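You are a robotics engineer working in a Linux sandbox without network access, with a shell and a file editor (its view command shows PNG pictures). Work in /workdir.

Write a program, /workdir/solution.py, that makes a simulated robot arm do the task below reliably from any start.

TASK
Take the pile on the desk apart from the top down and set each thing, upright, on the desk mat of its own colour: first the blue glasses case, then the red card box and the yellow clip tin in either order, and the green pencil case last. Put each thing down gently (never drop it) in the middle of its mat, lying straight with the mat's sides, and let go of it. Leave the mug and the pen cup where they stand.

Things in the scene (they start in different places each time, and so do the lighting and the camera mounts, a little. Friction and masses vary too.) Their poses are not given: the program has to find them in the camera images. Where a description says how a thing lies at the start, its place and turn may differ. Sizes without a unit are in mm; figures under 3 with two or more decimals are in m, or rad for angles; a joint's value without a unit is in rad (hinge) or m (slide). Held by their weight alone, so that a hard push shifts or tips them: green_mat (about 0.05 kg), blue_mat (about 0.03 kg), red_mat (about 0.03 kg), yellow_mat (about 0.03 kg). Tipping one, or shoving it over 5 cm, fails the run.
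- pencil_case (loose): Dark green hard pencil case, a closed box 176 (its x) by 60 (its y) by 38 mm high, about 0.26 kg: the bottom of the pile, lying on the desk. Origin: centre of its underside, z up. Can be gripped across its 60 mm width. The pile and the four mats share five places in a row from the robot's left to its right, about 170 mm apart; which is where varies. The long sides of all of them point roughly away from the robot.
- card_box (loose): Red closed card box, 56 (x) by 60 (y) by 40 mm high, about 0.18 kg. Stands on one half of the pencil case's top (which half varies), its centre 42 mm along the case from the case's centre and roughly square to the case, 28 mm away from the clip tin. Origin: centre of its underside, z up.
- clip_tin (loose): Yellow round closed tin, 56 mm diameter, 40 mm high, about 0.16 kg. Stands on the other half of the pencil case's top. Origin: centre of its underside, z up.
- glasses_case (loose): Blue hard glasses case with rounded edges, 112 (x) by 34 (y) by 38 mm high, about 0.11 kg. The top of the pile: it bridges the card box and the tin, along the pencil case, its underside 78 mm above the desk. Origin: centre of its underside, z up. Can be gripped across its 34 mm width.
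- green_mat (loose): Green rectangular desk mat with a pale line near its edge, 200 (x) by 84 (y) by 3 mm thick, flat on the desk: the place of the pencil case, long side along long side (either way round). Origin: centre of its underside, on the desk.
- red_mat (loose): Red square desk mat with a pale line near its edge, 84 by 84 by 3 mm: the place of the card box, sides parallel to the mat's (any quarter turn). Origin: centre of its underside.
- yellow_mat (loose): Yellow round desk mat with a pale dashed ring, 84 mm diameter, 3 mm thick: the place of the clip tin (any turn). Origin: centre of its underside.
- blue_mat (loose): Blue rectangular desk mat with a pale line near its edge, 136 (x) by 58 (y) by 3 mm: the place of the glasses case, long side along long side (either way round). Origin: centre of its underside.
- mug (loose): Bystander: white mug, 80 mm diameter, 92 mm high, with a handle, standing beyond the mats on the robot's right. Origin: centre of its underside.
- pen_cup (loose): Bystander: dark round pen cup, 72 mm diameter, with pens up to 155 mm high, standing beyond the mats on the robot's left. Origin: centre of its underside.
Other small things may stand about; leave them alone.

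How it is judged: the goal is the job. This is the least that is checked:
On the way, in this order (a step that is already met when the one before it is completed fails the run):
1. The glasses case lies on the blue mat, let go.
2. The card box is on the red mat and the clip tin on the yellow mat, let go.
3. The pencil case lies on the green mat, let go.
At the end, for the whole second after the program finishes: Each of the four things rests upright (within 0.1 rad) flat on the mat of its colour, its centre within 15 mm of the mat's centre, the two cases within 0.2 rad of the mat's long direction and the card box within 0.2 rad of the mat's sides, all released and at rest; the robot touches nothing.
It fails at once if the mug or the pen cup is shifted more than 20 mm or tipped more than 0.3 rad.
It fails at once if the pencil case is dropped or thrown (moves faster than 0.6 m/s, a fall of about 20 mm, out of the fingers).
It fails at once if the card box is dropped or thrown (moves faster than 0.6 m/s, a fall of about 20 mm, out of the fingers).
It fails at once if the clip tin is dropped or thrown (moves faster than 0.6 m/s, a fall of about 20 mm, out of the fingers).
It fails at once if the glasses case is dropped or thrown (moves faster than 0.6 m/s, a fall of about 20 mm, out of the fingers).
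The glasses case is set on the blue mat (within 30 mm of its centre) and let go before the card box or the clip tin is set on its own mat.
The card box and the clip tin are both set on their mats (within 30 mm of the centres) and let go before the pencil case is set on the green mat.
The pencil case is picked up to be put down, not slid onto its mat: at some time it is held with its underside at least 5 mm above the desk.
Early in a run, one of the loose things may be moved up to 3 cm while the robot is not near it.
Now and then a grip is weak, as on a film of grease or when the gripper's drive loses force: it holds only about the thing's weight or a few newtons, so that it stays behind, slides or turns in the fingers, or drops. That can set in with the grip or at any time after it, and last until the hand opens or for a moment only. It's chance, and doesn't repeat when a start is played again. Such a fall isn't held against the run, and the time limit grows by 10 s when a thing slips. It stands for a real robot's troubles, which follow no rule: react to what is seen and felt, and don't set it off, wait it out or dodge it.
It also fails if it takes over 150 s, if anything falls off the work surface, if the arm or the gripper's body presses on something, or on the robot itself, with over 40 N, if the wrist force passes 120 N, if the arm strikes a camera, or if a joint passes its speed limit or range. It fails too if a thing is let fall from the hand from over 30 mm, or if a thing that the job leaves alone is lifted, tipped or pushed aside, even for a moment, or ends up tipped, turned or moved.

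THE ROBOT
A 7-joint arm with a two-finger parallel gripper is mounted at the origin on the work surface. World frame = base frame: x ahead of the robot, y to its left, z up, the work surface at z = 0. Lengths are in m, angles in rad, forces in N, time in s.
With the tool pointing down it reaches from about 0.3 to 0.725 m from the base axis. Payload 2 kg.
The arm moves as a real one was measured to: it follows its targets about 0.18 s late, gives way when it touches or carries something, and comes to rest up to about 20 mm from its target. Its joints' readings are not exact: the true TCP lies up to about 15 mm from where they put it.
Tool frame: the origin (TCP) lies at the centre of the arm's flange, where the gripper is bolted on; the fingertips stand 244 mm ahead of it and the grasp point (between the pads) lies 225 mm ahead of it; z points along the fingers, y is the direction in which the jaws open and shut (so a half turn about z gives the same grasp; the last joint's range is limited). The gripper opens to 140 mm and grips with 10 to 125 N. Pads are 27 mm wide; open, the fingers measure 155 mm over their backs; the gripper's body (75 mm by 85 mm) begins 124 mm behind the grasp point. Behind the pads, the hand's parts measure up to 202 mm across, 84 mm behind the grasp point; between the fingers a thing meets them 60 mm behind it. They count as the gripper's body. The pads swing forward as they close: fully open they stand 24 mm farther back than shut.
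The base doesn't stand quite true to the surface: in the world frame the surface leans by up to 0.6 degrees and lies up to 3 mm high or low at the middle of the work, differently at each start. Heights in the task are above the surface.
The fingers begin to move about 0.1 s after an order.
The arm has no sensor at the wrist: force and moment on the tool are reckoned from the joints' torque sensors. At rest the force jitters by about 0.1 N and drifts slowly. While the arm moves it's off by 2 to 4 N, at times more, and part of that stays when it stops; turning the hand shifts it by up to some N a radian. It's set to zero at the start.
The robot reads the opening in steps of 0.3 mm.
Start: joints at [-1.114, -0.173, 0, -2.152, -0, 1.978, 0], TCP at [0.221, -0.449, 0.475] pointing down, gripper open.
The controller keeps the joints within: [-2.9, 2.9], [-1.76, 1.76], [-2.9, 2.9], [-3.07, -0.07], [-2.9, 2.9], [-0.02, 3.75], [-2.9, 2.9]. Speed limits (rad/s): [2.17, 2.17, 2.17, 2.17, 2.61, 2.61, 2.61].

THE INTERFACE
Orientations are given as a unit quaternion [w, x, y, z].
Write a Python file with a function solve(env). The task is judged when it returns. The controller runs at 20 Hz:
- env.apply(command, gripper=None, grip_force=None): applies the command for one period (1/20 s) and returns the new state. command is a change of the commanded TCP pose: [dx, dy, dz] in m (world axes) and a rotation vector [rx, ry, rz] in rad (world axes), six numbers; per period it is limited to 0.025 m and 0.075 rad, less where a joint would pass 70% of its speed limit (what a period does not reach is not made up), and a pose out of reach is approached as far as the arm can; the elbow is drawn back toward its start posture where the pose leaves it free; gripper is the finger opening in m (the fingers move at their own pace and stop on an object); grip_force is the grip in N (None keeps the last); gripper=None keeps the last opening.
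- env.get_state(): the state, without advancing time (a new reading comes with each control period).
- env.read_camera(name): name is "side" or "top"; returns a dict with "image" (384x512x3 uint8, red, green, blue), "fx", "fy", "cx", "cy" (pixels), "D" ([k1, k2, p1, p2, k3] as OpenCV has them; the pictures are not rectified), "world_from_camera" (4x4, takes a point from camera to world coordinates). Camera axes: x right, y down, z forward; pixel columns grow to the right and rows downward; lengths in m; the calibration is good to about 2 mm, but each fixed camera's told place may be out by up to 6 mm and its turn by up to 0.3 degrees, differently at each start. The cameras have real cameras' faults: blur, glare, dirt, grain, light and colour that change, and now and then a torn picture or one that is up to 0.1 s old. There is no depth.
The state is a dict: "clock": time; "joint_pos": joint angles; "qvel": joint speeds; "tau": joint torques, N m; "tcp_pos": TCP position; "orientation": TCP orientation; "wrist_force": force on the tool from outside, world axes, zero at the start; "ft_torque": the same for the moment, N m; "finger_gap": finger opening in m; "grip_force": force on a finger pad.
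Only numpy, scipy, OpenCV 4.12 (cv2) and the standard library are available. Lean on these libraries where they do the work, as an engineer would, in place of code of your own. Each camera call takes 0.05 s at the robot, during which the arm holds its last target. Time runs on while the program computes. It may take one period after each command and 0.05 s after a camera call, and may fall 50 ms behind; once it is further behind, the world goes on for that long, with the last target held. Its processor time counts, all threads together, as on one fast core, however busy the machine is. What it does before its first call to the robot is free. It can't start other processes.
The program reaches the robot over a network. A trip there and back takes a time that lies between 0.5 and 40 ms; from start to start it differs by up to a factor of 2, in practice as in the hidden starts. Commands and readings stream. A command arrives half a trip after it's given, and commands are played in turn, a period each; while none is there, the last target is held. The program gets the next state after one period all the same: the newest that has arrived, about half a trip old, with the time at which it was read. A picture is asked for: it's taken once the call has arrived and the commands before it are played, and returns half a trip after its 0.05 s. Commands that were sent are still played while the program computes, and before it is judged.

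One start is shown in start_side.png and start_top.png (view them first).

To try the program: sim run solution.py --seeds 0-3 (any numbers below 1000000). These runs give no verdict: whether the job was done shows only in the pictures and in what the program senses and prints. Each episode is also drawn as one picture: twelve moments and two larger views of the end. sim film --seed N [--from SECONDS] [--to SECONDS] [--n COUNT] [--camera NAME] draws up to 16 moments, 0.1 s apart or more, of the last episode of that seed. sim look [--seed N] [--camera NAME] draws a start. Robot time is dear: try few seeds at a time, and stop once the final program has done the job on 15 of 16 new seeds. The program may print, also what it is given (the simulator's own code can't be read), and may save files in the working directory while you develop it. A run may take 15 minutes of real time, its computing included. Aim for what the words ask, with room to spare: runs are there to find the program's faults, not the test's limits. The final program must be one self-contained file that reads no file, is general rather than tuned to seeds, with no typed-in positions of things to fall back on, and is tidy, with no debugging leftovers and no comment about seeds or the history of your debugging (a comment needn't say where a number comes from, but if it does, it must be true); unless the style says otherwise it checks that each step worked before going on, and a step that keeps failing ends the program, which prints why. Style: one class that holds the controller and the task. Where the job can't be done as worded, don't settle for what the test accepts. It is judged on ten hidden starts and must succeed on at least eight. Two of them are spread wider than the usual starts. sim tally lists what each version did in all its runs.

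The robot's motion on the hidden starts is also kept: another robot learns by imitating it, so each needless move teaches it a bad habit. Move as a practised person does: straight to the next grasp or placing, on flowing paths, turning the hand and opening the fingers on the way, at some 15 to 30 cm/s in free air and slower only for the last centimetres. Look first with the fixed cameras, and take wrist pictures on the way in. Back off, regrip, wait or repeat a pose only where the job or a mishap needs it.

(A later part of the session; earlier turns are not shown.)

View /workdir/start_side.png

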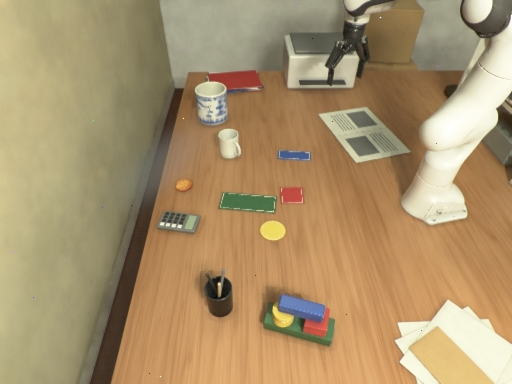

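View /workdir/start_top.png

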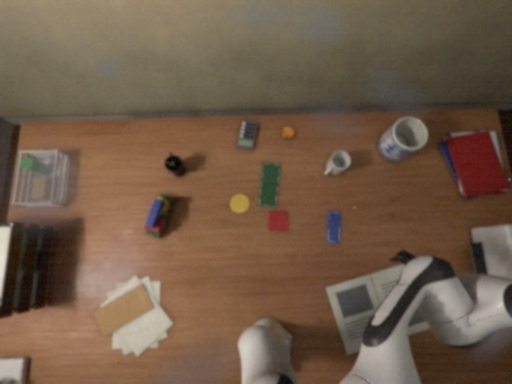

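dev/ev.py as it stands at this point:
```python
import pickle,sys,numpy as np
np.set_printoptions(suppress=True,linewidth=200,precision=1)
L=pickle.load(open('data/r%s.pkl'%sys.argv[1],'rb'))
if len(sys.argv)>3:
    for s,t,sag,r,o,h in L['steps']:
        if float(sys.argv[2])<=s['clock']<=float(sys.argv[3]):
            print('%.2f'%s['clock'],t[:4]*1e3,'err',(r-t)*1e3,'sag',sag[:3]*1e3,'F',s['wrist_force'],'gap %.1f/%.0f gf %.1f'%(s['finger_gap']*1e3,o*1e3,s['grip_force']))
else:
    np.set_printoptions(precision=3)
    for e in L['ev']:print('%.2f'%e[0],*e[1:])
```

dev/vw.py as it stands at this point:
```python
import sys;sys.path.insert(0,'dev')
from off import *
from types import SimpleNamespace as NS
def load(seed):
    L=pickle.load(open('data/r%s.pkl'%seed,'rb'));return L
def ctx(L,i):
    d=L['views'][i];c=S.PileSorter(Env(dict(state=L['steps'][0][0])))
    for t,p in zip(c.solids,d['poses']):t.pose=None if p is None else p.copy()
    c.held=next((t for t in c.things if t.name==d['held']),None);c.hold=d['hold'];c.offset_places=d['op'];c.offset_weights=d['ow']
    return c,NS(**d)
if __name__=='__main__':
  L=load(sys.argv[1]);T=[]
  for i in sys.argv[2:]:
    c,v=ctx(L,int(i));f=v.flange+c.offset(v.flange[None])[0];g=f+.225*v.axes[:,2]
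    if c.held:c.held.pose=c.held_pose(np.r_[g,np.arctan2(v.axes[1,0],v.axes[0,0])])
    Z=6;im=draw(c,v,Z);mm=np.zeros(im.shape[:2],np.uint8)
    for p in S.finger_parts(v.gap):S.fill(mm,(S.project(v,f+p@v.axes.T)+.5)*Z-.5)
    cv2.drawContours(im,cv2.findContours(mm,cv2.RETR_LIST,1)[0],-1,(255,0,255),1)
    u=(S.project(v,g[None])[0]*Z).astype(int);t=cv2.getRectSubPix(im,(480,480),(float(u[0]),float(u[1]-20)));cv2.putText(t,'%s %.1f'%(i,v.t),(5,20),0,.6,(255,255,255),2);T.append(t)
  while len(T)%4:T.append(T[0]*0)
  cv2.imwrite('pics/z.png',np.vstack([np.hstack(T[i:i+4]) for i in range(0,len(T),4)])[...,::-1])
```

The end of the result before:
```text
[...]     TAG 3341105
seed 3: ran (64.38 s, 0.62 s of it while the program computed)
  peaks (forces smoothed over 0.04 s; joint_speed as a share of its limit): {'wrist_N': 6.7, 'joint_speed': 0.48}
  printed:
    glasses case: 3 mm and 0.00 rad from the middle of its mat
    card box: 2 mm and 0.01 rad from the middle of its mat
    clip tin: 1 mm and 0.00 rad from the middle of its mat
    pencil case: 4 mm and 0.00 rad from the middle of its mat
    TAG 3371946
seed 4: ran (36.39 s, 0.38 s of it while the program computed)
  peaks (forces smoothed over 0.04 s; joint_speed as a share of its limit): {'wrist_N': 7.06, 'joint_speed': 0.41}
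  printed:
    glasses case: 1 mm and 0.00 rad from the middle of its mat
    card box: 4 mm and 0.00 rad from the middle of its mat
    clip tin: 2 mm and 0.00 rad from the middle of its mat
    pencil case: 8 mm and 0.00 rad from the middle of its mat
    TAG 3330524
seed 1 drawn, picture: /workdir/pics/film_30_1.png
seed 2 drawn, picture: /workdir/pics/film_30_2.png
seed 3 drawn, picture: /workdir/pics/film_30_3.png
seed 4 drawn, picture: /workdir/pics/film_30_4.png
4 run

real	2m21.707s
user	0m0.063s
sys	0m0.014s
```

```bash
cd /workdir; python3 dev/ev.py 1 | grep -v "clue hand" | awk '$1>12 && $1<23'; python3 dev/ev.py 1 15.5 18.4| cut -c1-170; echo; python3 dev/ev.py 3 | grep -v "clue hand" | awk '$1>22'
```

View /workdir/pics/film_30_1.png

```text
12.17 track red mat 17 step [ 0.3 -0.   0. ] score 0.76<-0.74 seen 0.98 [ 0.1 -0.   0.   0.1]
13.06 track red mat 18 step [ 0.1 -0.6 -0.1] score 0.75<-0.74 seen 0.98 [ 0.  -0.2  0.  -0.4]
13.45 track red mat 19 step [ 0.1 -1.  -0.2] score 0.75<-0.73 seen 0.99 [ 0.  -0.4  0.  -0.6]
13.70 track red mat 20 step [ 1.7 -0.4  2.8] score 0.74<-0.71 seen 0.67 [ 0.5 -0.1  0.   4.6]
14.65 end touched [-0.1  0.7 16.4 -3.7]
14.65 clue FEEL [0. 0. 1.] innov -0.4 sd 1.5 [-2.7  0.6 -2.5]
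14.95 LETGO card box [-3.1  0.1  3.  -5.1]
14.95 travel [ 0.589 -0.067  0.064 -0.069]
16.34 track clip tin 22 step [ 0.2 -2.9  0.7] score 0.89<-0.79 seen 1.00 [ 0.1 -1.7  0.  -1.3]
16.73 track clip tin 23 step [ 1.2 -1.1  4.4] score 0.89<-0.78 seen 0.62 [ 0.3 -0.4  0.  26.4]
17.02 track clip tin 24 step [ 0.1  1.6 -2.7] score 0.84<-0.74 seen 0.77 [ 0.   0.5  0.  -9.3]
17.32 end arrived [ 2.6  2.4 21.9 -8.5]
18.57 travel [ 0.589 -0.068  0.153 -0.069]
19.48 end arrived [  0.4   5.4 -10.1   1. ]
20.12 track glasses case 25 step [4.2 7.4 2.3] score 0.00<-0.00 seen 0.05 [0. 0. 0. 0.]
20.12 track card box 25 step [3.5 5.8 3.8] score 0.60<-0.45 seen 0.20 [0. 0. 0. 0.]
20.12 track clip tin 25 step [ 0.   0.  -0.3] score 0.89<-0.85 seen 0.55 [ 0.   0.   0.  -1.5]
20.12 track pencil case 25 step [ 8.8 15.4 -1. ] score 0.94<-0.69 seen 0.49 [  8.8  15.4   0.  -10. ]
20.12 track blue mat 25 step [-0.8  3.2  4.9] score 0.79<-0.68 seen 0.25 [-0.5  2.   0.  28.6]
20.12 track red mat 25 step [-2.5 -0.2 -0.2] score 0.35<-0.38 seen 0.58 [0. 0. 0. 0.]
20.12 track yellow mat 25 step [-0.1 -0.3  3.9] score 0.90<-0.84 seen 0.87 [-0.  -0.1  0.  18.6]
20.12 track green mat 25 step [-0.1  0.1  0.1] score 0.98<-0.95 seen 0.72 [-0.1  0.1  0.   0.4]
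20.12 travel [ 0.598 -0.066  0.064 -0.105]
20.89 track clip tin 27 step [0.3 1.4 7. ] score 0.82<-0.74 seen 0.73 [ 0.1  0.6  0.  28. ]
21.19 end arrived [-0.8 -0.4  2.4 11.9]
21.84 travel [ 0.598 -0.065  0.153 -0.105]
22.74 end arrived [ 0.4  0.9 -2.4  3.2]
22.93 track glasses case 28 step [ 2.9 16.7 -6.5] score 0.13<-0.08 seen 0.06 [0. 0. 0. 0.]
22.93 track card box 28 step [3.4 5.8 4.1] score 0.59<-0.45 seen 0.20 [0. 0. 0. 0.]
22.93 track clip tin 28 step [ 0.   0.1 -7.1] score 0.88<-0.86 seen 0.59 [  0.    0.    0.  -37.3]
22.93 track pencil case 28 step [0.  0.  0.2] score 0.94<-0.82 seen 0.48 [0.  0.  0.  0.9]
22.93 track blue mat 28 step [0.2 1.5 4.1] score 0.81<-0.77 seen 0.25 [ 0.1  0.6  0.  14.2]
22.93 track red mat 28 step [-2.6 -0.2 -0.1] score 0.35<-0.38 seen 0.58 [0. 0. 0. 0.]
22.93 track yellow mat 28 step [-0.1 -0.   2.4] score 0.90<-0.85 seen 0.89 [-0.  -0.   0.   9.8]
22.93 track green mat 28 step [-0.   0.1  0.1] score 0.98<-0.95 seen 0.72 [-0.   0.   0.   0.4]
22.93 travel [ 0.595 -0.059  0.064 -0.048]
15.50 [432.1 194.5  86.4 -12.1] err [ -9.3  22.8 -23.2  -4.4 -10.2  -6.6] sag [-1.4 -2.4 -9.4] F [ 3.   3.8 -1.5] gap 90.1/88 gf 0.0
15.55 [438.2 184.4  88.2 -13.2] err [-13.2  30.4 -15.6  -8.6 -11.7  -9.8] sag [-1.4 -2.3 -9.5] F [0.1 5.2 0.2] gap 88.2/88 gf 0.0
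15.60 [444.9 173.2  90.2 -14.7] err [-17.2  37.8  -8.8 -11.  -12.  -14.1] sag [-1.4 -2.2 -9.6] F [1.  4.3 1. ] gap 87.9/88 gf 0.0
15.65 [451.7 161.9  92.1 -16.7] err [-20.7  43.8  -3.5 -10.9 -10.9 -18.4] sag [-1.4 -2.1 -9.6] F [1.2 5.6 0.9] gap 87.9/88 gf 0.0
15.70 [458.5 150.6  94.  -19. ] err [-23.5  48.   -0.1  -8.8  -9.4 -21.7] sag [-1.4 -2.  -9.5] F [-0.7  4.3  1.7] gap 87.9/88 gf 0.0
15.75 [465.4 139.3  96.  -21.6] err [-25.6  50.    1.3  -5.8  -8.  -23.6] sag [-1.4 -1.9 -9.4] F [0.4 5.9 1.7] gap 87.9/88 gf 0.0
15.80 [472.2 128.1  97.9 -24.5] err [-27.   49.9   0.9  -2.9  -7.3 -23.9] sag [-1.4 -1.8 -9.3] F [1.3 5.  0.5] gap 87.9/88 gf 0.0
15.85 [479.  116.8  99.8 -27.7] err [-28.   48.1  -0.3  -1.1  -7.  -23.1] sag [-1.4 -1.7 -9.3] F [0.7 4.8 0.5] gap 87.9/88 gf 0.0
15.90 [485.8 105.6 101.7 -31.1] err [-28.7  45.5  -1.5  -0.4  -6.8 -21.9] sag [-1.4 -1.7 -9.2] F [ 0.9  4.8 -1.9] gap 87.9/88 gf 0.0
15.95 [492.7  94.3 103.6 -34.6] err [-29.2  42.8  -2.7  -0.8  -6.8 -20.5] sag [-1.5 -1.6 -9.1] F [ 1.2  2.7 -0.4] gap 87.9/88 gf 0.0
16.00 [499.5  83.1 105.6 -38.1] err [-29.4  40.8  -3.5  -1.6  -6.8 -19.3] sag [-1.5 -1.6 -9.1] F [1.9 2.1 0.7] gap 87.9/88 gf 0.0
16.05 [506.3  71.8 107.5 -41.8] err [-29.4  39.8  -3.9  -2.4  -6.8 -18.5] sag [-1.5 -1.6 -9.1] F [ 2.   3.6 -0.2] gap 87.9/88 gf 0.0
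16.10 [513.1  60.6 109.4 -45.3] err [-29.2  40.   -4.   -2.9  -7.  -18.2] sag [-1.6 -1.7 -9. ] F [1.2 2.4 0.1] gap 87.9/88 gf 0.0
16.15 [519.9  49.3 111.3 -48.8] err [-29.1  41.2  -3.7  -2.8  -7.4 -18.3] sag [-1.6 -1.7 -9. ] F [ 1.   2.9 -1.3] gap 87.9/88 gf 0.0
16.20 [526.7  38.  113.2 -52.2] err [-28.9  43.1  -3.2  -2.3  -7.9 -18.7] sag [-1.6 -1.7 -9. ] F [1.6 3.2 0.8] gap 87.9/88 gf 0.0
16.25 [538.2  18.8 116.1 -57.5] err [-33.7  53.1  -3.7   0.7  -8.6 -19.2] sag [-1.7 -1.7 -8.9] F [ 0.6  4.2 -0.4] gap 87.9/88 gf 0.0
16.39 [549.9  -0.5 117.4 -62. ] err [-26.   43.2   1.6  -1.3 -10.2 -19.6] sag [-1.7 -1.6 -8.9] F [ 1.7  4.7 -0.1] gap 87.9/88 gf 0.0
16.44 [556.8 -12.4 117.5 -64.3] err [-26.2  43.5   3.4  -2.8 -10.3 -19.7] sag [-1.8 -1.5 -8.8] F [1.8 3.7 0.4] gap 87.9/88 gf 0.0
16.49 [563.6 -24.4 117.5 -66.1] err [-27.6  45.2   4.6  -4.8 -10.5 -19.5] sag [-1.8 -1.4 -8.7] F [1.7 4.3 1. ] gap 87.9/88 gf 0.0
16.54 [570.1 -35.5 117.5 -67.5] err [-28.8  46.4   5.3  -5.8 -10.3 -19. ] sag [-1.9 -1.3 -8.7] F [1.  4.6 0.7] gap 87.9/88 gf 0.0
16.59 [575.7 -45.  117.4 -68.3] err [-28.7  45.1   6.1  -7.2  -9.9 -18.6] sag [-2.  -1.2 -8.6] F [0.8 4.9 0.2] gap 87.9/88 gf 0.0
16.64 [583.1 -57.4 115.5 -69.1] err [-29.9  45.8   8.4  -8.6  -9.5 -18.3] sag [-2.1 -1.1 -8.5] F [1.1 3.8 0.4] gap 87.9/88 gf 0.0
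16.78 [587.3 -64.3 109.3 -69.4] err [-15.4  18.7  14.2 -13.7  -9.4 -17.8] sag [-2.2 -1.1 -8.3] F [1.9 0.8 0.9] gap 87.9/88 gf 0.0
16.83 [588.6 -66.3 102.8 -69.4] err [-10.8  10.3  19.7 -15.9  -9.8 -17.4] sag [-2.3 -1.2 -8. ] F [2.3 2.7 1.1] gap 87.9/88 gf 0.0
16.88 [589.2 -66.1  96.1 -69.4] err [ -6.9   2.4  24.7 -17.9 -10.5 -16.4] sag [-2.3 -1.4 -7.7] F [2.1 0.6 0.9] gap 87.9/88 gf 0.0
16.93 [589.5 -65.7  86.5 -69.5] err [ -4.   -2.8  31.6 -18.6 -10.9 -15. ] sag [-2.4 -1.7 -7.3] F [1.9 2.6 1.8] gap 87.9/88 gf 0.0
17.07 [589.6 -65.2  78.7 -69.5] err [ -3.2  -3.8  24.9 -16.3  -9.8   0.7] sag [-2.4 -2.  -6.8] F [ 1.7  2.9 -0. ] gap 87.9/88 gf 0.0
17.12 [589.7 -64.7  74.8 -69.5] err [ -3.4  -2.3  22.5 -13.4  -9.4   5.2] sag [-2.5 -2.3 -6.3] F [0.7 4.6 0.2] gap 87.9/88 gf 0.0
17.18 [589.6 -65.4  71.6 -69.5] err [ -3.2   0.3  20.1 -10.5  -9.2   8.6] sag [-2.7 -2.4 -5.8] F [ 2.2  4.2 -0.8] gap 87.9/88 gf 0.0
17.23 [589.5 -65.8  68.7 -69.5] err [ -1.5   1.2  19.6  -7.5 -11.3   6.8] sag [-3.  -2.3 -5.4] F [-3.1  3.8 20.7] gap 88.2/88 gf 12.3
17.27 [589.4 -66.1  67.3 -69.5] err [  0.9   1.5  21.9  -8.2 -11.2   0.3] sag [-3.1 -2.3 -4.7] F [0.6 2.4 4.7] gap 87.9/88 gf 1.3
17.32 [589.4 -66.3  66.6 -69.5] err [  2.3   1.4  22.2  -8.5 -11.7  -3.3] sag [-3.  -2.2 -3.4] F [-0.9  3.6 10.4] gap 88.2/88 gf 6.2
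17.38 [589.4 -66.3  66.6 -69.5] err [  3.3   0.8  22.3  -9.3 -12.1  -6.4] sag [-2.8 -2.1 -1.7] F [0.3 3.9 8.4] gap 87.9/88 gf 4.4
17.43 [589.4 -66.3  66.6 -69.5] err [  4.1   0.   22.  -10.4 -12.5  -8.6] sag [-2.3 -2.1  0.6] F [-1.   3.7 13.4] gap 88.2/88 gf 6.6
17.48 [589.4 -66.3  66.6 -69.5] err [  4.6  -1.   21.8 -11.3 -12.7 -10.6] sag [-1.8 -2.2  3.2] F [-0.6  3.8 14.3] gap 88.2/88 gf 6.8
17.52 [589.4 -66.3  66.6 -69.5] err [  5.   -2.   21.6 -11.5 -12.7 -12.2] sag [-1.1 -2.4  6.2] F [-1.6  2.4 15.5] gap 88.2/88 gf 7.7
17.57 [589.4 -66.3  66.6 -69.5] err [  5.3  -3.2  21.3 -11.5 -12.7 -14. ] sag [-0.3 -2.7  9.3] F [-1.2  3.1 16.6] gap 88.2/88 gf 8.3
17.62 [589.4 -66.3  66.6 -69.5] err [  5.6  -4.5  20.8 -11.  -12.8 -16.2] sag [ 0.4 -3.2 12.4] F [-1.8  2.2 17.8] gap 88.2/88 gf 8.8
17.68 [589.4 -66.3  66.6 -69.5] err [  6.   -6.   20.2 -10.3 -13.  -19. ] sag [ 1.3 -3.9 15.5] F [-0.6  1.  18. ] gap 88.2/88 gf 8.8
17.73 [589.4 -66.3  66.6 -69.5] err [  6.4  -7.4  18.8  -9.  -13.4 -22. ] sag [ 2.2 -4.8 18.6] F [ 2.4  2.1 11.9] gap 88.2/88 gf 4.3
17.77 [589.4 -66.3  66.6 -69.5] err [  5.   -7.5  14.   -6.8 -12.5 -20.1] sag [ 3.1 -5.9 21.4] F [2.1 2.5 5.1] gap 87.9/88 gf 0.7
17.82 [589.4 -66.3  66.6 -69.5] err [  1.9  -5.4   5.   -4.6  -9.8 -12.4] sag [ 3.9 -7.  23.5] F [2.6 4.3 2. ] gap 87.9/88 gf 0.1
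17.88 [589.4 -66.3  66.6 -69.5] err [-1.8 -2.2 -5.8 -1.8 -7.4 -2.5] sag [ 4.2 -7.8 24.2] F [ 1.6  2.6 -0.4] gap 87.9/88 gf 0.0
17.93 [589.4 -66.3  66.6 -69.5] err [ -5.2   1.4 -16.5   2.4  -5.7   7.2] sag [ 3.9 -8.2 23.4] F [0.7 1.5 0. ] gap 87.9/88 gf 0.6
17.98 [589.4 -66.3  66.6 -69.5] err [ -3.9   1.7 -16.3   7.   -9.9   5.4] sag [ 3.1 -7.9 20.9] F [1.6 3.3 2.7] gap 87.9/0 gf 0.0
18.02 [589.4 -66.3  66.6 -69.5] err [ -3.7   4.  -16.5   7.8  -7.2   5.2] sag [ 2.5 -7.7 18.5] F [1.  3.9 0.3] gap 87.9/0 gf 0.3
18.07 [589.4 -66.3  66.6 -69.5] err [ -3.6   4.9 -16.8   8.8  -6.6   5.3] sag [ 2.  -7.1 16. ] F [-0.6  2.6  6.3] gap 87.0/0 gf 3.2
18.12 [589.4 -66.3  66.6 -69.5] err [ -2.1   3.6 -14.6   7.3  -7.    1.2] sag [ 2.  -7.1 16. ] F [1.5 1.7 2.2] gap 76.2/0 gf 0.2
18.18 [589.4 -66.3  66.6 -69.5] err [ -0.8   2.  -12.8   4.7  -7.1  -2.4] sag [ 2.  -7.1 16. ] F [1.4 2.1 2.1] gap 63.6/0 gf 0.8
18.23 [589.4 -66.3  66.6 -69.5] err [  0.1   0.2 -11.4   1.7  -7.2  -5.1] sag [ 2.  -7.1 16. ] F [-1.   0.2  4.8] gap 51.1/0 gf 2.3
18.27 [589.4 -66.3  66.6 -69.5] err [  0.8  -1.4 -10.3  -1.1  -7.1  -7.3] sag [ 2.  -7.1 16. ] F [ 2.   3.5 -0.2] gap 41.0/0 gf 38.7
18.32 [589.4 -66.3  66.6 -69.5] err [  0.9  -1.9 -10.1  -2.4  -6.4  -7.7] sag [ 2.  -7.1 16. ] F [ 0.7  2.3 -1.3] gap 41.0/0 gf 38.7
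18.38 [589.4 -66.3  66.6 -69.5] err [  0.8  -1.9 -10.3  -2.6  -5.7  -7.4] sag [ 2.  -7.1 16. ] F [0.2 2.9 1.9] gap 41.0/86 gf 39.0

22.04 track yellow mat 29 step [ 0.2  1.3 -3.6] score 0.93<-0.92 seen 0.69 [ 0.1  0.3  0.  -8.8]
22.94 end touched [ 2.1 -0.4 13.9 -5. ]
22.94 clue FEEL [0. 0. 1.] innov 2.1 sd 1.5 [-3.5  6.2  4.8]
23.24 LETGO clip tin [  3.6  -0.5   3.  238.1]
23.24 travel [0.474 0.21  0.025 0.001]
24.14 track pencil case 31 step [-0.8 -1.2 -0.2] score 0.95<-0.89 seen 0.44 [-0.3 -0.4  0.  -6.1]
25.03 track pencil case 32 step [ 0.3 -0.5  0.4] score 0.96<-0.90 seen 0.71 [ 0.1 -0.2  0.   2.3]
25.43 track pencil case 33 step [ 0.1 -0.2  0.2] score 0.96<-0.91 seen 0.79 [ 0.1 -0.1  0.   0.9]
25.72 track pencil case 34 step [ 0.1  0.2 -0.1] score 0.96<-0.92 seen 0.89 [ 0.   0.1  0.  -0.4]
26.02 end arrived [-3.2 -2.5 12.5 12.9]
26.87 clue FEEL [-0.01  1.    0.  ] innov 0.4 sd 1.3 [-2.1  6.3  4.2]
26.87 HOLD pencil case [ -3.2   0.  -26.7   0. ] gap 58.6 f 43.9 score 0.96 seen 0.78
26.87 travel [ 0.619 -0.062  0.014 -0.161]
26.87 track green mat 35 step [ 0.7 -0.2  0. ] score 0.94<-0.88 seen 0.89 [ 0.3 -0.1  0.   0.1]
27.97 track green mat 36 step [-0.9  0.8 -1.4] score 0.95<-0.90 seen 0.52 [-0.2  0.1  0.  -1.8]
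28.36 track green mat 37 step [-1.7  0.2 -0.3] score 0.88<-0.80 seen 0.31 [-0.4  0.1  0.  -0.8]
28.60 track green mat 38 step [-2.  -2.5  0.4] score 0.89<-0.81 seen 0.51 [-0.6 -0.8  0.   4.9]
29.35 end touched [ 0.7 -4.2 16.1 -3.4]
29.35 clue FEEL [0. 0. 1.] innov -0.1 sd 1.5 [-1.5  3.5  2.6]
29.64 LETGO pencil case [ 3.8 -1.3  3.  -3.8]
29.64 travel [ 0.62  -0.059  0.116 -0.159]
30.54 end arrived [ 4.3  1.9 -0.6 10.8]
30.88 track glasses case 40 step [ 7.8 13.9 -3.7] score 0.76<-0.46 seen 0.19 [  7.8  13.9   0.  -36.7]
30.88 track card box 40 step [1.4 1.9 1.6] score 0.06<-0.09 seen 0.03 [0. 0. 0. 0.]
30.88 track clip tin 40 step [ 2.1 -8.3 -3. ] score 0.82<-0.34 seen 0.27 [  2.1  -8.3   0.  -29.6]
30.88 track pencil case 40 step [ 0.6  7.8 -1.5] score 0.82<-0.56 seen 0.22 [  0.6   7.8   0.  -15. ]
30.88 travel [ 0.42  -0.423  0.031 -0.032]
31.48 track glasses case 42 step [ 0.2  0.5 -0.5] score 0.76<-0.74 seen 0.30 [ 0.1  0.2  0.  -2.4]
32.32 track glasses case 43 step [ 6.5 -0.5 -1.8] score 0.73<-0.70 seen 0.21 [ 0.4  0.   0.  -4.8]
32.76 track glasses case 44 step [0.9 2.7 2.4] score 0.49<-0.48 seen 0.19 [0. 0. 0. 0.]
33.06 track glasses case 45 step [ 0.8  3.3 -2.2] score 0.59<-0.57 seen 0.23 [0. 0. 0. 0.]
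33.31 end arrived [0.2 3.4 8.6 1.1]
33.91 HOLD glasses case [ -0.4   0.  -27.5   0. ] gap 32.6 f 40.1 score 0.41 seen 0.23
33.91 travel [ 0.411 -0.436  0.014  0.01 ]
33.91 track blue mat 46 step [ 2.5 -3.5 -2.5] score 0.01<-0.01 seen 0.23 [0. 0. 0. 0.]
35.21 end touched [-0.7  2.3 15.1  4.6]
35.21 clue FEEL [0. 0. 1.] innov 0.9 sd 1.5 [3.7 0.4 4.2]
35.50 LETGO glasses case [-2.   0.4  3.   1.6]
35.50 travel [ 0.43   0.36   0.029 -0.142]
37.79 track clip tin 48 step [-0.1 -0.4 -4.9] score 0.82<-0.80 seen 0.37 [ -0.   -0.2   0.  -24.6]
38.63 track clip tin 49 step [ 0.3 -0.5 -0.1] score 0.83<-0.82 seen 0.38 [ 0.1 -0.2  0.  -3.6]
39.08 track clip tin 50 step [0.4 1.6 0.5] score 0.48<-0.49 seen 0.14 [0. 0. 0. 0.]
39.38 track clip tin 51 step [ 0.6  2.  -0.3] score 0.69<-0.67 seen 0.18 [-0.1  0.4  0.   1. ]
39.68 end arrived [ 0.1 -5.9  5.8  3.1]
40.52 HOLD clip tin [ -3.3   0.  -25.7  -0. ] gap 54.1 f 41.2 score 0.07 seen 0.05
40.52 travel [ 0.428  0.368  0.013 -0.152]
40.52 track yellow mat 52 step [-0.4  0.2  2.9] score 0.84<-0.85 seen 0.63 [-0.1  0.   0.   8.6]
41.48 end touched [-0.6  0.7 15.4  0.7]
41.48 clue FEEL [0. 0. 1.] innov 0.6 sd 1.5 [-3.1  5.6  5. ]
41.77 LETGO clip tin [   1.6    0.5    3.  -208.3]
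41.77 travel [ 0.428  0.369  0.118 -0.152]
42.67 end arrived [ 3.3  0.9 -2.9 -3.6]
42.90 track glasses case 54 step [ 5.2  8.2 -4.8] score 0.81<-0.70 seen 0.18 [  5.2   8.2   0.  -48.1]
42.90 track card box 54 step [ 1.6 -2.4  0.2] score 0.77<-0.77 seen 0.28 [ 0.3 -0.2  0.   0.4]
42.90 track clip tin 54 step [-2.6  4.1 -0.3] score 0.00<-0.02 seen 0.03 [0. 0. 0. 0.]
42.90 track pencil case 54 step [ 1.8  1.6 -1.2] score 0.83<-0.75 seen 0.30 [ 1.   0.9  0.  -5.5]
42.90 travel [ 0.414 -0.428  0.031 -0.037]
44.96 track glasses case 56 step [-4.7 -0.1  2.8] score 0.72<-0.71 seen 0.11 [0. 0. 0. 0.]
45.85 track glasses case 57 step [-2.2  0.4  2.1] score 0.71<-0.70 seen 0.15 [-0.7  0.3  0.   8.6]
46.24 track glasses case 58 step [ 0.7  4.  -4.1] score 0.65<-0.65 seen 0.16 [  0.2   1.2   0.  -14. ]
46.53 track glasses case 59 step [0.9 2.1 1.2] score 0.66<-0.66 seen 0.16 [0.3 0.8 0.  5.1]
46.78 end arrived [ 0.3  3.9 10.1 10.6]
47.33 HOLD glasses case [ -0.    0.  -26.9  -0. ] gap 32.6 f 40.6 score 0.55 seen 0.19
47.33 travel [ 0.41  -0.436  0.014  0.01 ]
47.33 track blue mat 60 step [ 0.9 -2.3  0.8] score 0.00<-0.00 seen 0.23 [0. 0. 0. 0.]
48.43 end touched [ 0.2  2.8 15.5  7.4]
48.43 clue FEEL [0. 0. 1.] innov 0.5 sd 1.5 [ 3.6 -0.2  4.4]
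48.73 LETGO glasses case [0.4 1.5 3.  8. ]
48.73 travel [ 0.62  -0.054  0.028 -0.183]
49.67 track pencil case 62 step [ 1.9  1.4 -1. ] score 0.83<-0.74 seen 0.40 [ 0.9  0.6  0.  -4.2]
50.57 track pencil case 63 step [ 1.5  0.8 -0.7] score 0.82<-0.77 seen 0.40 [ 0.7  0.3  0.  -3. ]
50.96 track pencil case 64 step [ 0.7  1.4 -0.4] score 0.83<-0.75 seen 0.34 [ 0.2  0.4  0.  -0.8]
51.26 track pencil case 65 step [-0.3  2.4 -0.8] score 0.75<-0.69 seen 0.30 [-0.1  0.7  0.  -3.9]
51.56 end arrived [-1.6 -4.6  8.8  6.1]
52.16 clue FEEL [0.19 0.98 0.  ] innov 2.7 sd 3.2 [1.3 8.2 2.6]
52.16 HOLD pencil case [ -1.6   0.  -25.1   0. ] gap 58.6 f 43.1 score 0.72 seen 0.31
52.16 travel [ 0.617 -0.062  0.012 -0.159]
52.16 track green mat 66 step [ 2.3 -0.5 -0.4] score 0.64<-0.50 seen 0.25 [ 0.8 -0.1  0.  -0.4]
53.01 end touched [ 1.9 -0.7 15.6 -6.6]
53.01 clue FEEL [0. 0. 1.] innov 0.4 sd 1.5 [1.3 8.1 2.7]
53.30 LETGO pencil case [ 1.8  0.2  3.  -4.4]
53.30 travel [ 0.617 -0.061  0.116 -0.159]
54.20 end arrived [-1.2 -3.  -1.7  1.4]
54.43 track glasses case 68 step [ 4.3  9.8 -3.9] score 0.80<-0.69 seen 0.17 [  4.3   9.8   0.  -39.4]
54.43 track card box 68 step [-0.3  1.9 -0.4] score 0.00<-0.00 seen 0.03 [0. 0. 0. 0.]
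54.43 track clip tin 68 step [-4.2 -1.3  4.3] score 0.71<-0.45 seen 0.23 [-1.3 -0.6  0.   0.1]
54.43 track pencil case 68 step [ 4.2 -0.2 -0.3] score 0.88<-0.80 seen 0.23 [0.8 0.  0.  0.5]
54.43 travel [ 0.415 -0.425  0.031 -0.022]
55.08 track glasses case 70 step [ 0.2  0.5 -1. ] score 0.79<-0.78 seen 0.26 [ 0.1  0.2  0.  -4.5]
55.98 track glasses case 71 step [ 6.2 -1.3  0.7] score 0.74<-0.72 seen 0.17 [ 0.9 -0.2  0.   4.4]
56.38 track glasses case 72 step [-0.5  1.5 -0.5] score 0.63<-0.62 seen 0.16 [-0.3  0.6  0.  -1.4]
56.67 track glasses case 73 step [-0.2  0.9 -1.6] score 0.66<-0.66 seen 0.17 [-0.1  0.2  0.  -4.5]
56.92 end arrived [-0.5  2.6  9.9 13.8]
57.51 HOLD glasses case [  1.5   0.  -27.8  -0. ] gap 32.6 f 40.2 score 0.46 seen 0.16
57.51 travel [ 0.409 -0.436  0.015  0.01 ]
57.51 track blue mat 74 step [ 0.9 -2.1  0.5] score 0.00<-0.00 seen 0.23 [0. 0. 0. 0.]
58.66 end touched [ 1.8  2.9 17.4  5.8]
58.66 clue FEEL [0. 0. 1.] innov -1.4 sd 1.5 [ 3.5 -0.4  4.1]
58.96 LETGO glasses case [1.7 2.3 3.  4.8]
58.96 travel [ 0.409 -0.437  0.116  0.01 ]
59.86 end arrived [ 1.6 -1.  -0.6 15. ]
60.04 track glasses case 76 step [ 1.8  9.4 -3.1] score 0.78<-0.70 seen 0.16 [ 0.   0.2  0.  -0.1]
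60.04 track card box 76 step [ 1.1 -2.4  0.9] score 0.77<-0.76 seen 0.28 [ 0.2 -0.3  0.   0.4]
60.04 track clip tin 76 step [-3.1 -0.8  5.9] score 0.73<-0.53 seen 0.23 [-0.9 -0.3  0.   0.1]
60.04 track pencil case 76 step [ 4.2 -0.8 -0.7] score 0.88<-0.83 seen 0.32 [ 1.  -0.2  0.  -0.5]
60.04 DONE
60.04 travel [ 0.41  -0.436  0.25   0.027]
61.19 end arrived [-0.9  0.8 -7.6  4.8]
61.19 travel [ 0.25 -0.42  0.27 -0.5 ]
62.64 end arrived [ 8.5 -5.2 -0.8  9. ]
```

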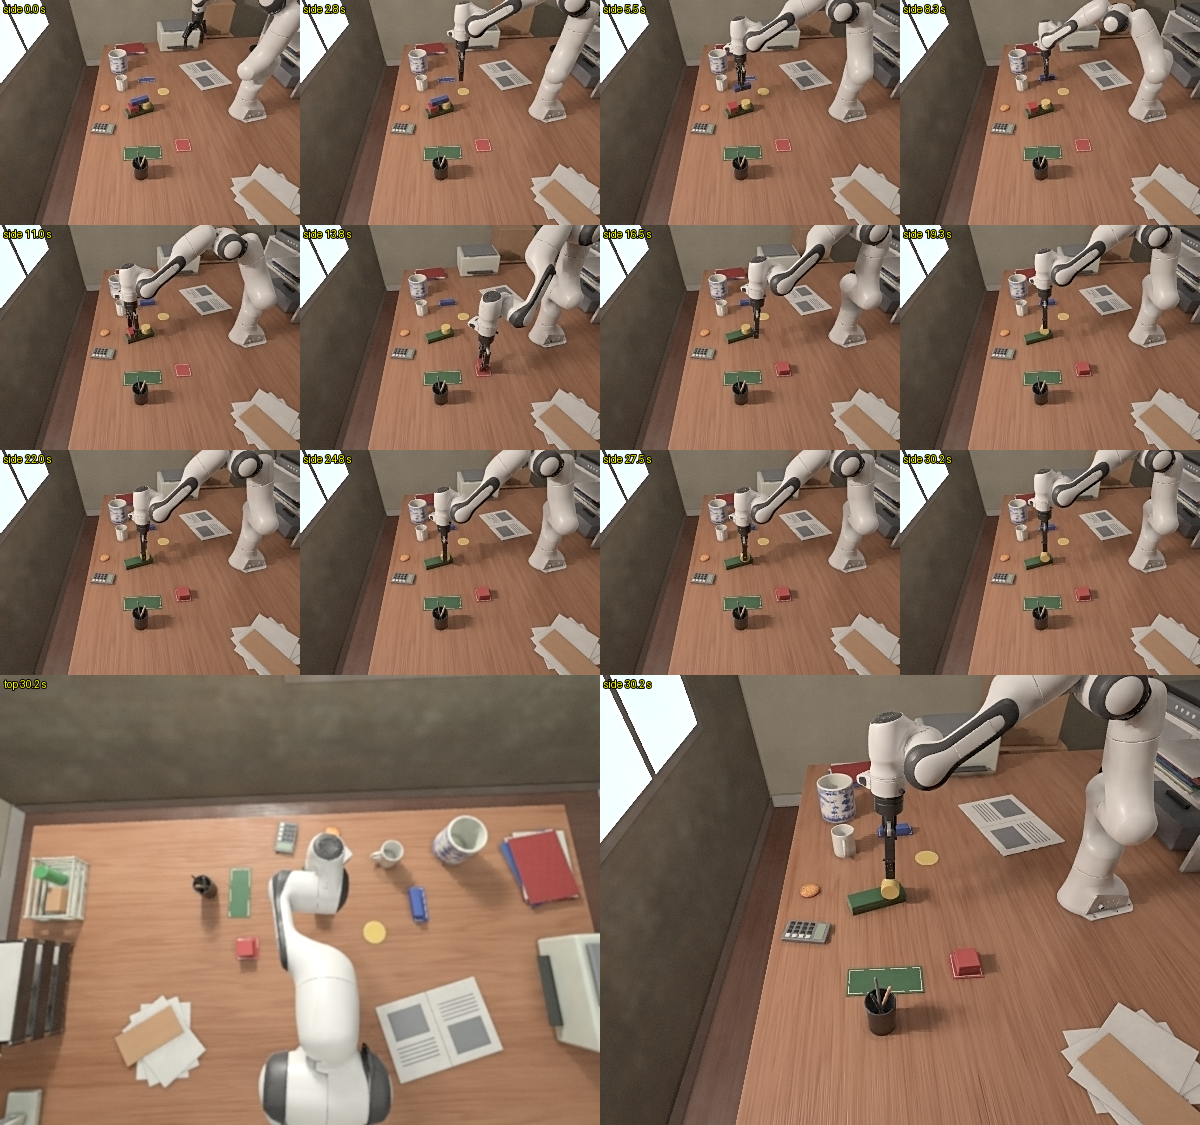

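```bash
cd /workdir; python3 dev/ev.py 1 | grep -v track| awk '$1<18'; python3 dev/vw.py 1 6 7 11 15 16 21 23 24; cp pics/z.png pics/z1.png;  python3 dev/ev.py 3 | grep  "FEEL\|HOLD\|LETGO" | awk '$1<30'
```

View /workdir/pics/z1.png

```text
0.17 clue hand [-0.96  0.24  0.14] innov -6.1 sd 1.4 [ 5.8 -1.5 -0.3]
0.17 clue hand [ 0.04  0.41 -0.91] innov -1.3 sd 1.9 [ 5.7 -2.4  0.5]
0.17 travel [ 0.627 -0.066  0.106  0.337]
2.34 clue hand [-0.99  0.16  0.06] innov 2.4 sd 2.2 [ 2.6 -1.9  0.3]
2.34 clue hand [ 0.05  0.5  -0.87] innov 3.1 sd 2.7 [ 2.9  0.3 -0.8]
3.23 clue hand [-0.99  0.1   0.01] innov 1.6 sd 2.9 [ 0.9  0.7 -1. ]
3.23 clue hand [ 0.05  0.55 -0.83] innov 1.9 sd 2.7 [ 1.   2.1 -1.5]
3.62 clue hand [-1.    0.07 -0.02] innov 0.8 sd 3.5 [ 0.   2.3 -1.6]
3.62 clue hand [ 0.06  0.59 -0.81] innov 0.8 sd 3.2 [ 0.1  2.7 -1.8]
3.92 clue hand [-1.    0.05 -0.04] innov -0.5 sd 1.3 [ 0.2  2.9 -1.8]
3.92 clue hand [ 0.06  0.61 -0.79] innov -0.2 sd 2.5 [ 0.2  2.8 -1.7]
4.12 end arrived [ 1.1 -0.6  6.9  4.4]
4.67 clue hand [-1.    0.04 -0.05] innov 0.5 sd 1.2 [-0.2  2.7 -1.8]
4.67 clue hand [ 0.06  0.63 -0.77] innov -15.9 sd 1.7 [-0.3  2.3 -1.7]
4.67 clue FEEL [-0.35  0.94  0.  ] innov 2.0 sd 2.4 [-0.2  4.  -0.7]
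4.67 HOLD glasses case [ -4.6   0.  -27.4  -0. ] gap 32.6 f 39.4 score 0.91 seen 0.42
4.67 travel [ 0.565 -0.425  0.014  0.03 ]
6.07 clue hand [-1.    0.06 -0.03] innov -1.4 sd 1.4 [ 2.5  3.  -0.4]
6.07 clue hand [ 0.05  0.56 -0.83] innov -14.4 sd 2.4 [2.5 2.5 0.1]
6.46 clue hand [-1.    0.07 -0.02] innov 0.2 sd 1.8 [3.  1.8 0.2]
6.46 clue hand [ 0.05  0.53 -0.84] innov -16.9 sd 2.5 [ 2.7 -1.4  2.6]
6.70 clue hand [-1.    0.07 -0.02] innov 0.2 sd 1.5 [ 2.9 -1.8  2.6]
6.70 clue hand [ 0.05  0.53 -0.85] innov -24.3 sd 2.1 [ 2.4 -6.8  6.2]
7.20 end touched [-1.3  0.1 23.9 -5.9]
7.20 clue FEEL [0. 0. 1.] innov -7.9 sd 1.5 [  2.2 -11.7  -0.4]
7.30 clue hand [-1.    0.07 -0.02] innov -0.2 sd 1.5 [  2.3 -11.8  -0.4]
7.30 clue hand [ 0.05  0.53 -0.85] innov -21.8 sd 2.2 [  2.1 -13.9   4.9]
7.30 travel [ 0.558 -0.443  0.014  0.051]
7.90 end touched [ 3.6 -3.4 22.   1.2]
7.90 clue FEEL [0. 0. 1.] innov -6.0 sd 1.5 [  2.  -15.9  -0.8]
8.00 clue hand [-1.    0.07 -0.02] innov 0.2 sd 1.5 [  1.9 -15.9  -0.8]
8.00 clue hand [ 0.05  0.53 -0.84] innov 11.9 sd 2.2 [  2.2 -11.9  -0.9]
8.20 LETGO glasses case [ 4.1 -1.3  3.   1.5]
8.20 travel [ 0.669 -0.051  0.063  0.369]
9.14 clue hand [-1.    0.06 -0.03] innov -0.6 sd 2.1 [  2.3 -11.1  -0.5]
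9.14 clue hand [ 0.05  0.52 -0.85] innov 7.9 sd 3.6 [ 2.5 -8.3 -0.7]
9.98 clue hand [-1.    0.04 -0.05] innov 0.2 sd 1.9 [ 0.6 -3.2 -1.3]
9.98 clue hand [ 0.06  0.58 -0.81] innov 5.3 sd 3.5 [ 0.7 -0.9 -1.5]
10.43 clue hand [-1.    0.03 -0.06] innov 0.5 sd 1.4 [-0.4  1.1 -1.7]
10.43 clue hand [ 0.06  0.62 -0.79] innov 1.9 sd 2.9 [-0.3  3.1 -1.6]
10.72 clue hand [-1.    0.02 -0.06] innov 0.5 sd 1.2 [-0.8  3.5 -1.5]
10.72 clue hand [ 0.06  0.64 -0.77] innov -0.2 sd 2.5 [-0.8  3.5 -1.5]
10.93 end arrived [-3.8 -0.7  6.5 -2.4]
11.43 clue hand [-1.    0.02 -0.07] innov -1.2 sd 1.2 [ 0.1  3.2 -1.4]
11.43 clue hand [ 0.06  0.66 -0.75] innov -16.8 sd 1.7 [ 0.1  1.5 -1.7]
11.43 HOLD card box [ -3.8   0.  -26.4   0. ] gap 59.1 f 40.3 score 0.70 seen 0.38
11.43 travel [ 0.415  0.221  0.013 -0.012]
12.22 clue hand [-1.    0.02 -0.07] innov -1.5 sd 1.2 [ 0.2  2.4 -1.8]
12.22 clue hand [ 0.06  0.63 -0.77] innov -16.6 sd 2.9 [ 0.2 -0.1 -2.6]
13.11 clue hand [-0.99  0.11  0.02] innov 3.3 sd 3.7 [-2.   2.1 -2.7]
13.11 clue hand [ 0.06  0.7  -0.71] innov -17.3 sd 3.5 [-2.2 -0.2 -2.6]
13.50 clue hand [-0.98  0.16  0.07] innov 0.5 sd 3.9 [-2.6  0.4 -2.4]
13.50 clue hand [ 0.07  0.74 -0.67] innov 1.3 sd 3.7 [-2.4  1.6 -2.6]
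13.75 clue hand [-0.98  0.19  0.09] innov -0.1 sd 2.7 [-2.4  1.8 -2.5]
13.75 clue hand [ 0.07  0.76 -0.64] innov -1.3 sd 2.4 [-2.6  0.8 -2.3]
14.65 end touched [-0.1  0.7 16.4 -3.7]
14.65 clue FEEL [0. 0. 1.] innov -0.4 sd 1.5 [-2.7  0.6 -2.5]
14.75 clue hand [-0.97  0.2   0.1 ] innov 4.6 sd 1.1 [-6.6  1.2 -2.5]
14.75 clue hand [ 0.07  0.78 -0.62] innov -16.8 sd 1.5 [-6.8  0.5 -2.5]
14.95 LETGO card box [-3.1  0.1  3.  -5.1]
14.95 travel [ 0.589 -0.067  0.064 -0.069]
16.39 clue hand [-0.99  0.13  0.03] innov -1.1 sd 3.3 [-2.4 -0.3 -3. ]
16.39 clue hand [ 0.06  0.68 -0.73] innov 1.4 sd 3.5 [-2.4  0.5 -3. ]
16.78 clue hand [-1.    0.09 -0.  ] innov -0.2 sd 3.3 [-1.  -0.1 -3. ]
16.78 clue hand [ 0.06  0.64 -0.77] innov -10.8 sd 3.4 [-1.3 -3.5 -2.4]
17.07 clue hand [-1.    0.07 -0.02] innov -1.2 sd 1.4 [ 0.  -3.8 -2.6]
17.07 clue hand [ 0.06  0.62 -0.78] innov 3.6 sd 2.1 [ 0.2 -0.6 -3.1]
17.32 end arrived [ 2.6  2.4 21.9 -8.5]
4.92 clue FEEL [0.04 1.   0.  ] innov 4.5 sd 1.9 [-2.8  6.4  3.2]
4.92 HOLD glasses case [  0.1   0.  -29.6   0. ] gap 32.4 f 39.6 score 0.96 seen 0.52
8.79 clue FEEL [0. 0. 1.] innov 0.8 sd 1.5 [3.3 0.1 4.1]
9.09 LETGO glasses case [ 2.3 -0.4  3.  -5. ]
13.22 HOLD card box [ -1.3   0.  -24.9   0. ] gap 58.6 f 41.7 score 0.81 seen 0.43
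17.04 clue FEEL [0. 0. 1.] innov -1.9 sd 1.5 [ 1.4 -0.1  2.2]
17.34 LETGO card box [    0.2    -1.      3.  -1584. ]
20.82 HOLD clip tin [   0.4    0.   -23.6 1570.8] gap 54.4 f 41.3 score 0.92 seen 0.32
22.94 clue FEEL [0. 0. 1.] innov 2.1 sd 1.5 [-3.5  6.2  4.8]
23.24 LETGO clip tin [  3.6  -0.5   3.  238.1]
26.87 clue FEEL [-0.01  1.    0.  ] innov 0.4 sd 1.3 [-2.1  6.3  4.2]
26.87 HOLD pencil case [ -3.2   0.  -26.7   0. ] gap 58.6 f 43.9 score 0.96 seen 0.78
29.35 clue FEEL [0. 0. 1.] innov -0.1 sd 1.5 [-1.5  3.5  2.6]
29.64 LETGO pencil case [ 3.8 -1.3  3.  -3.8]
```

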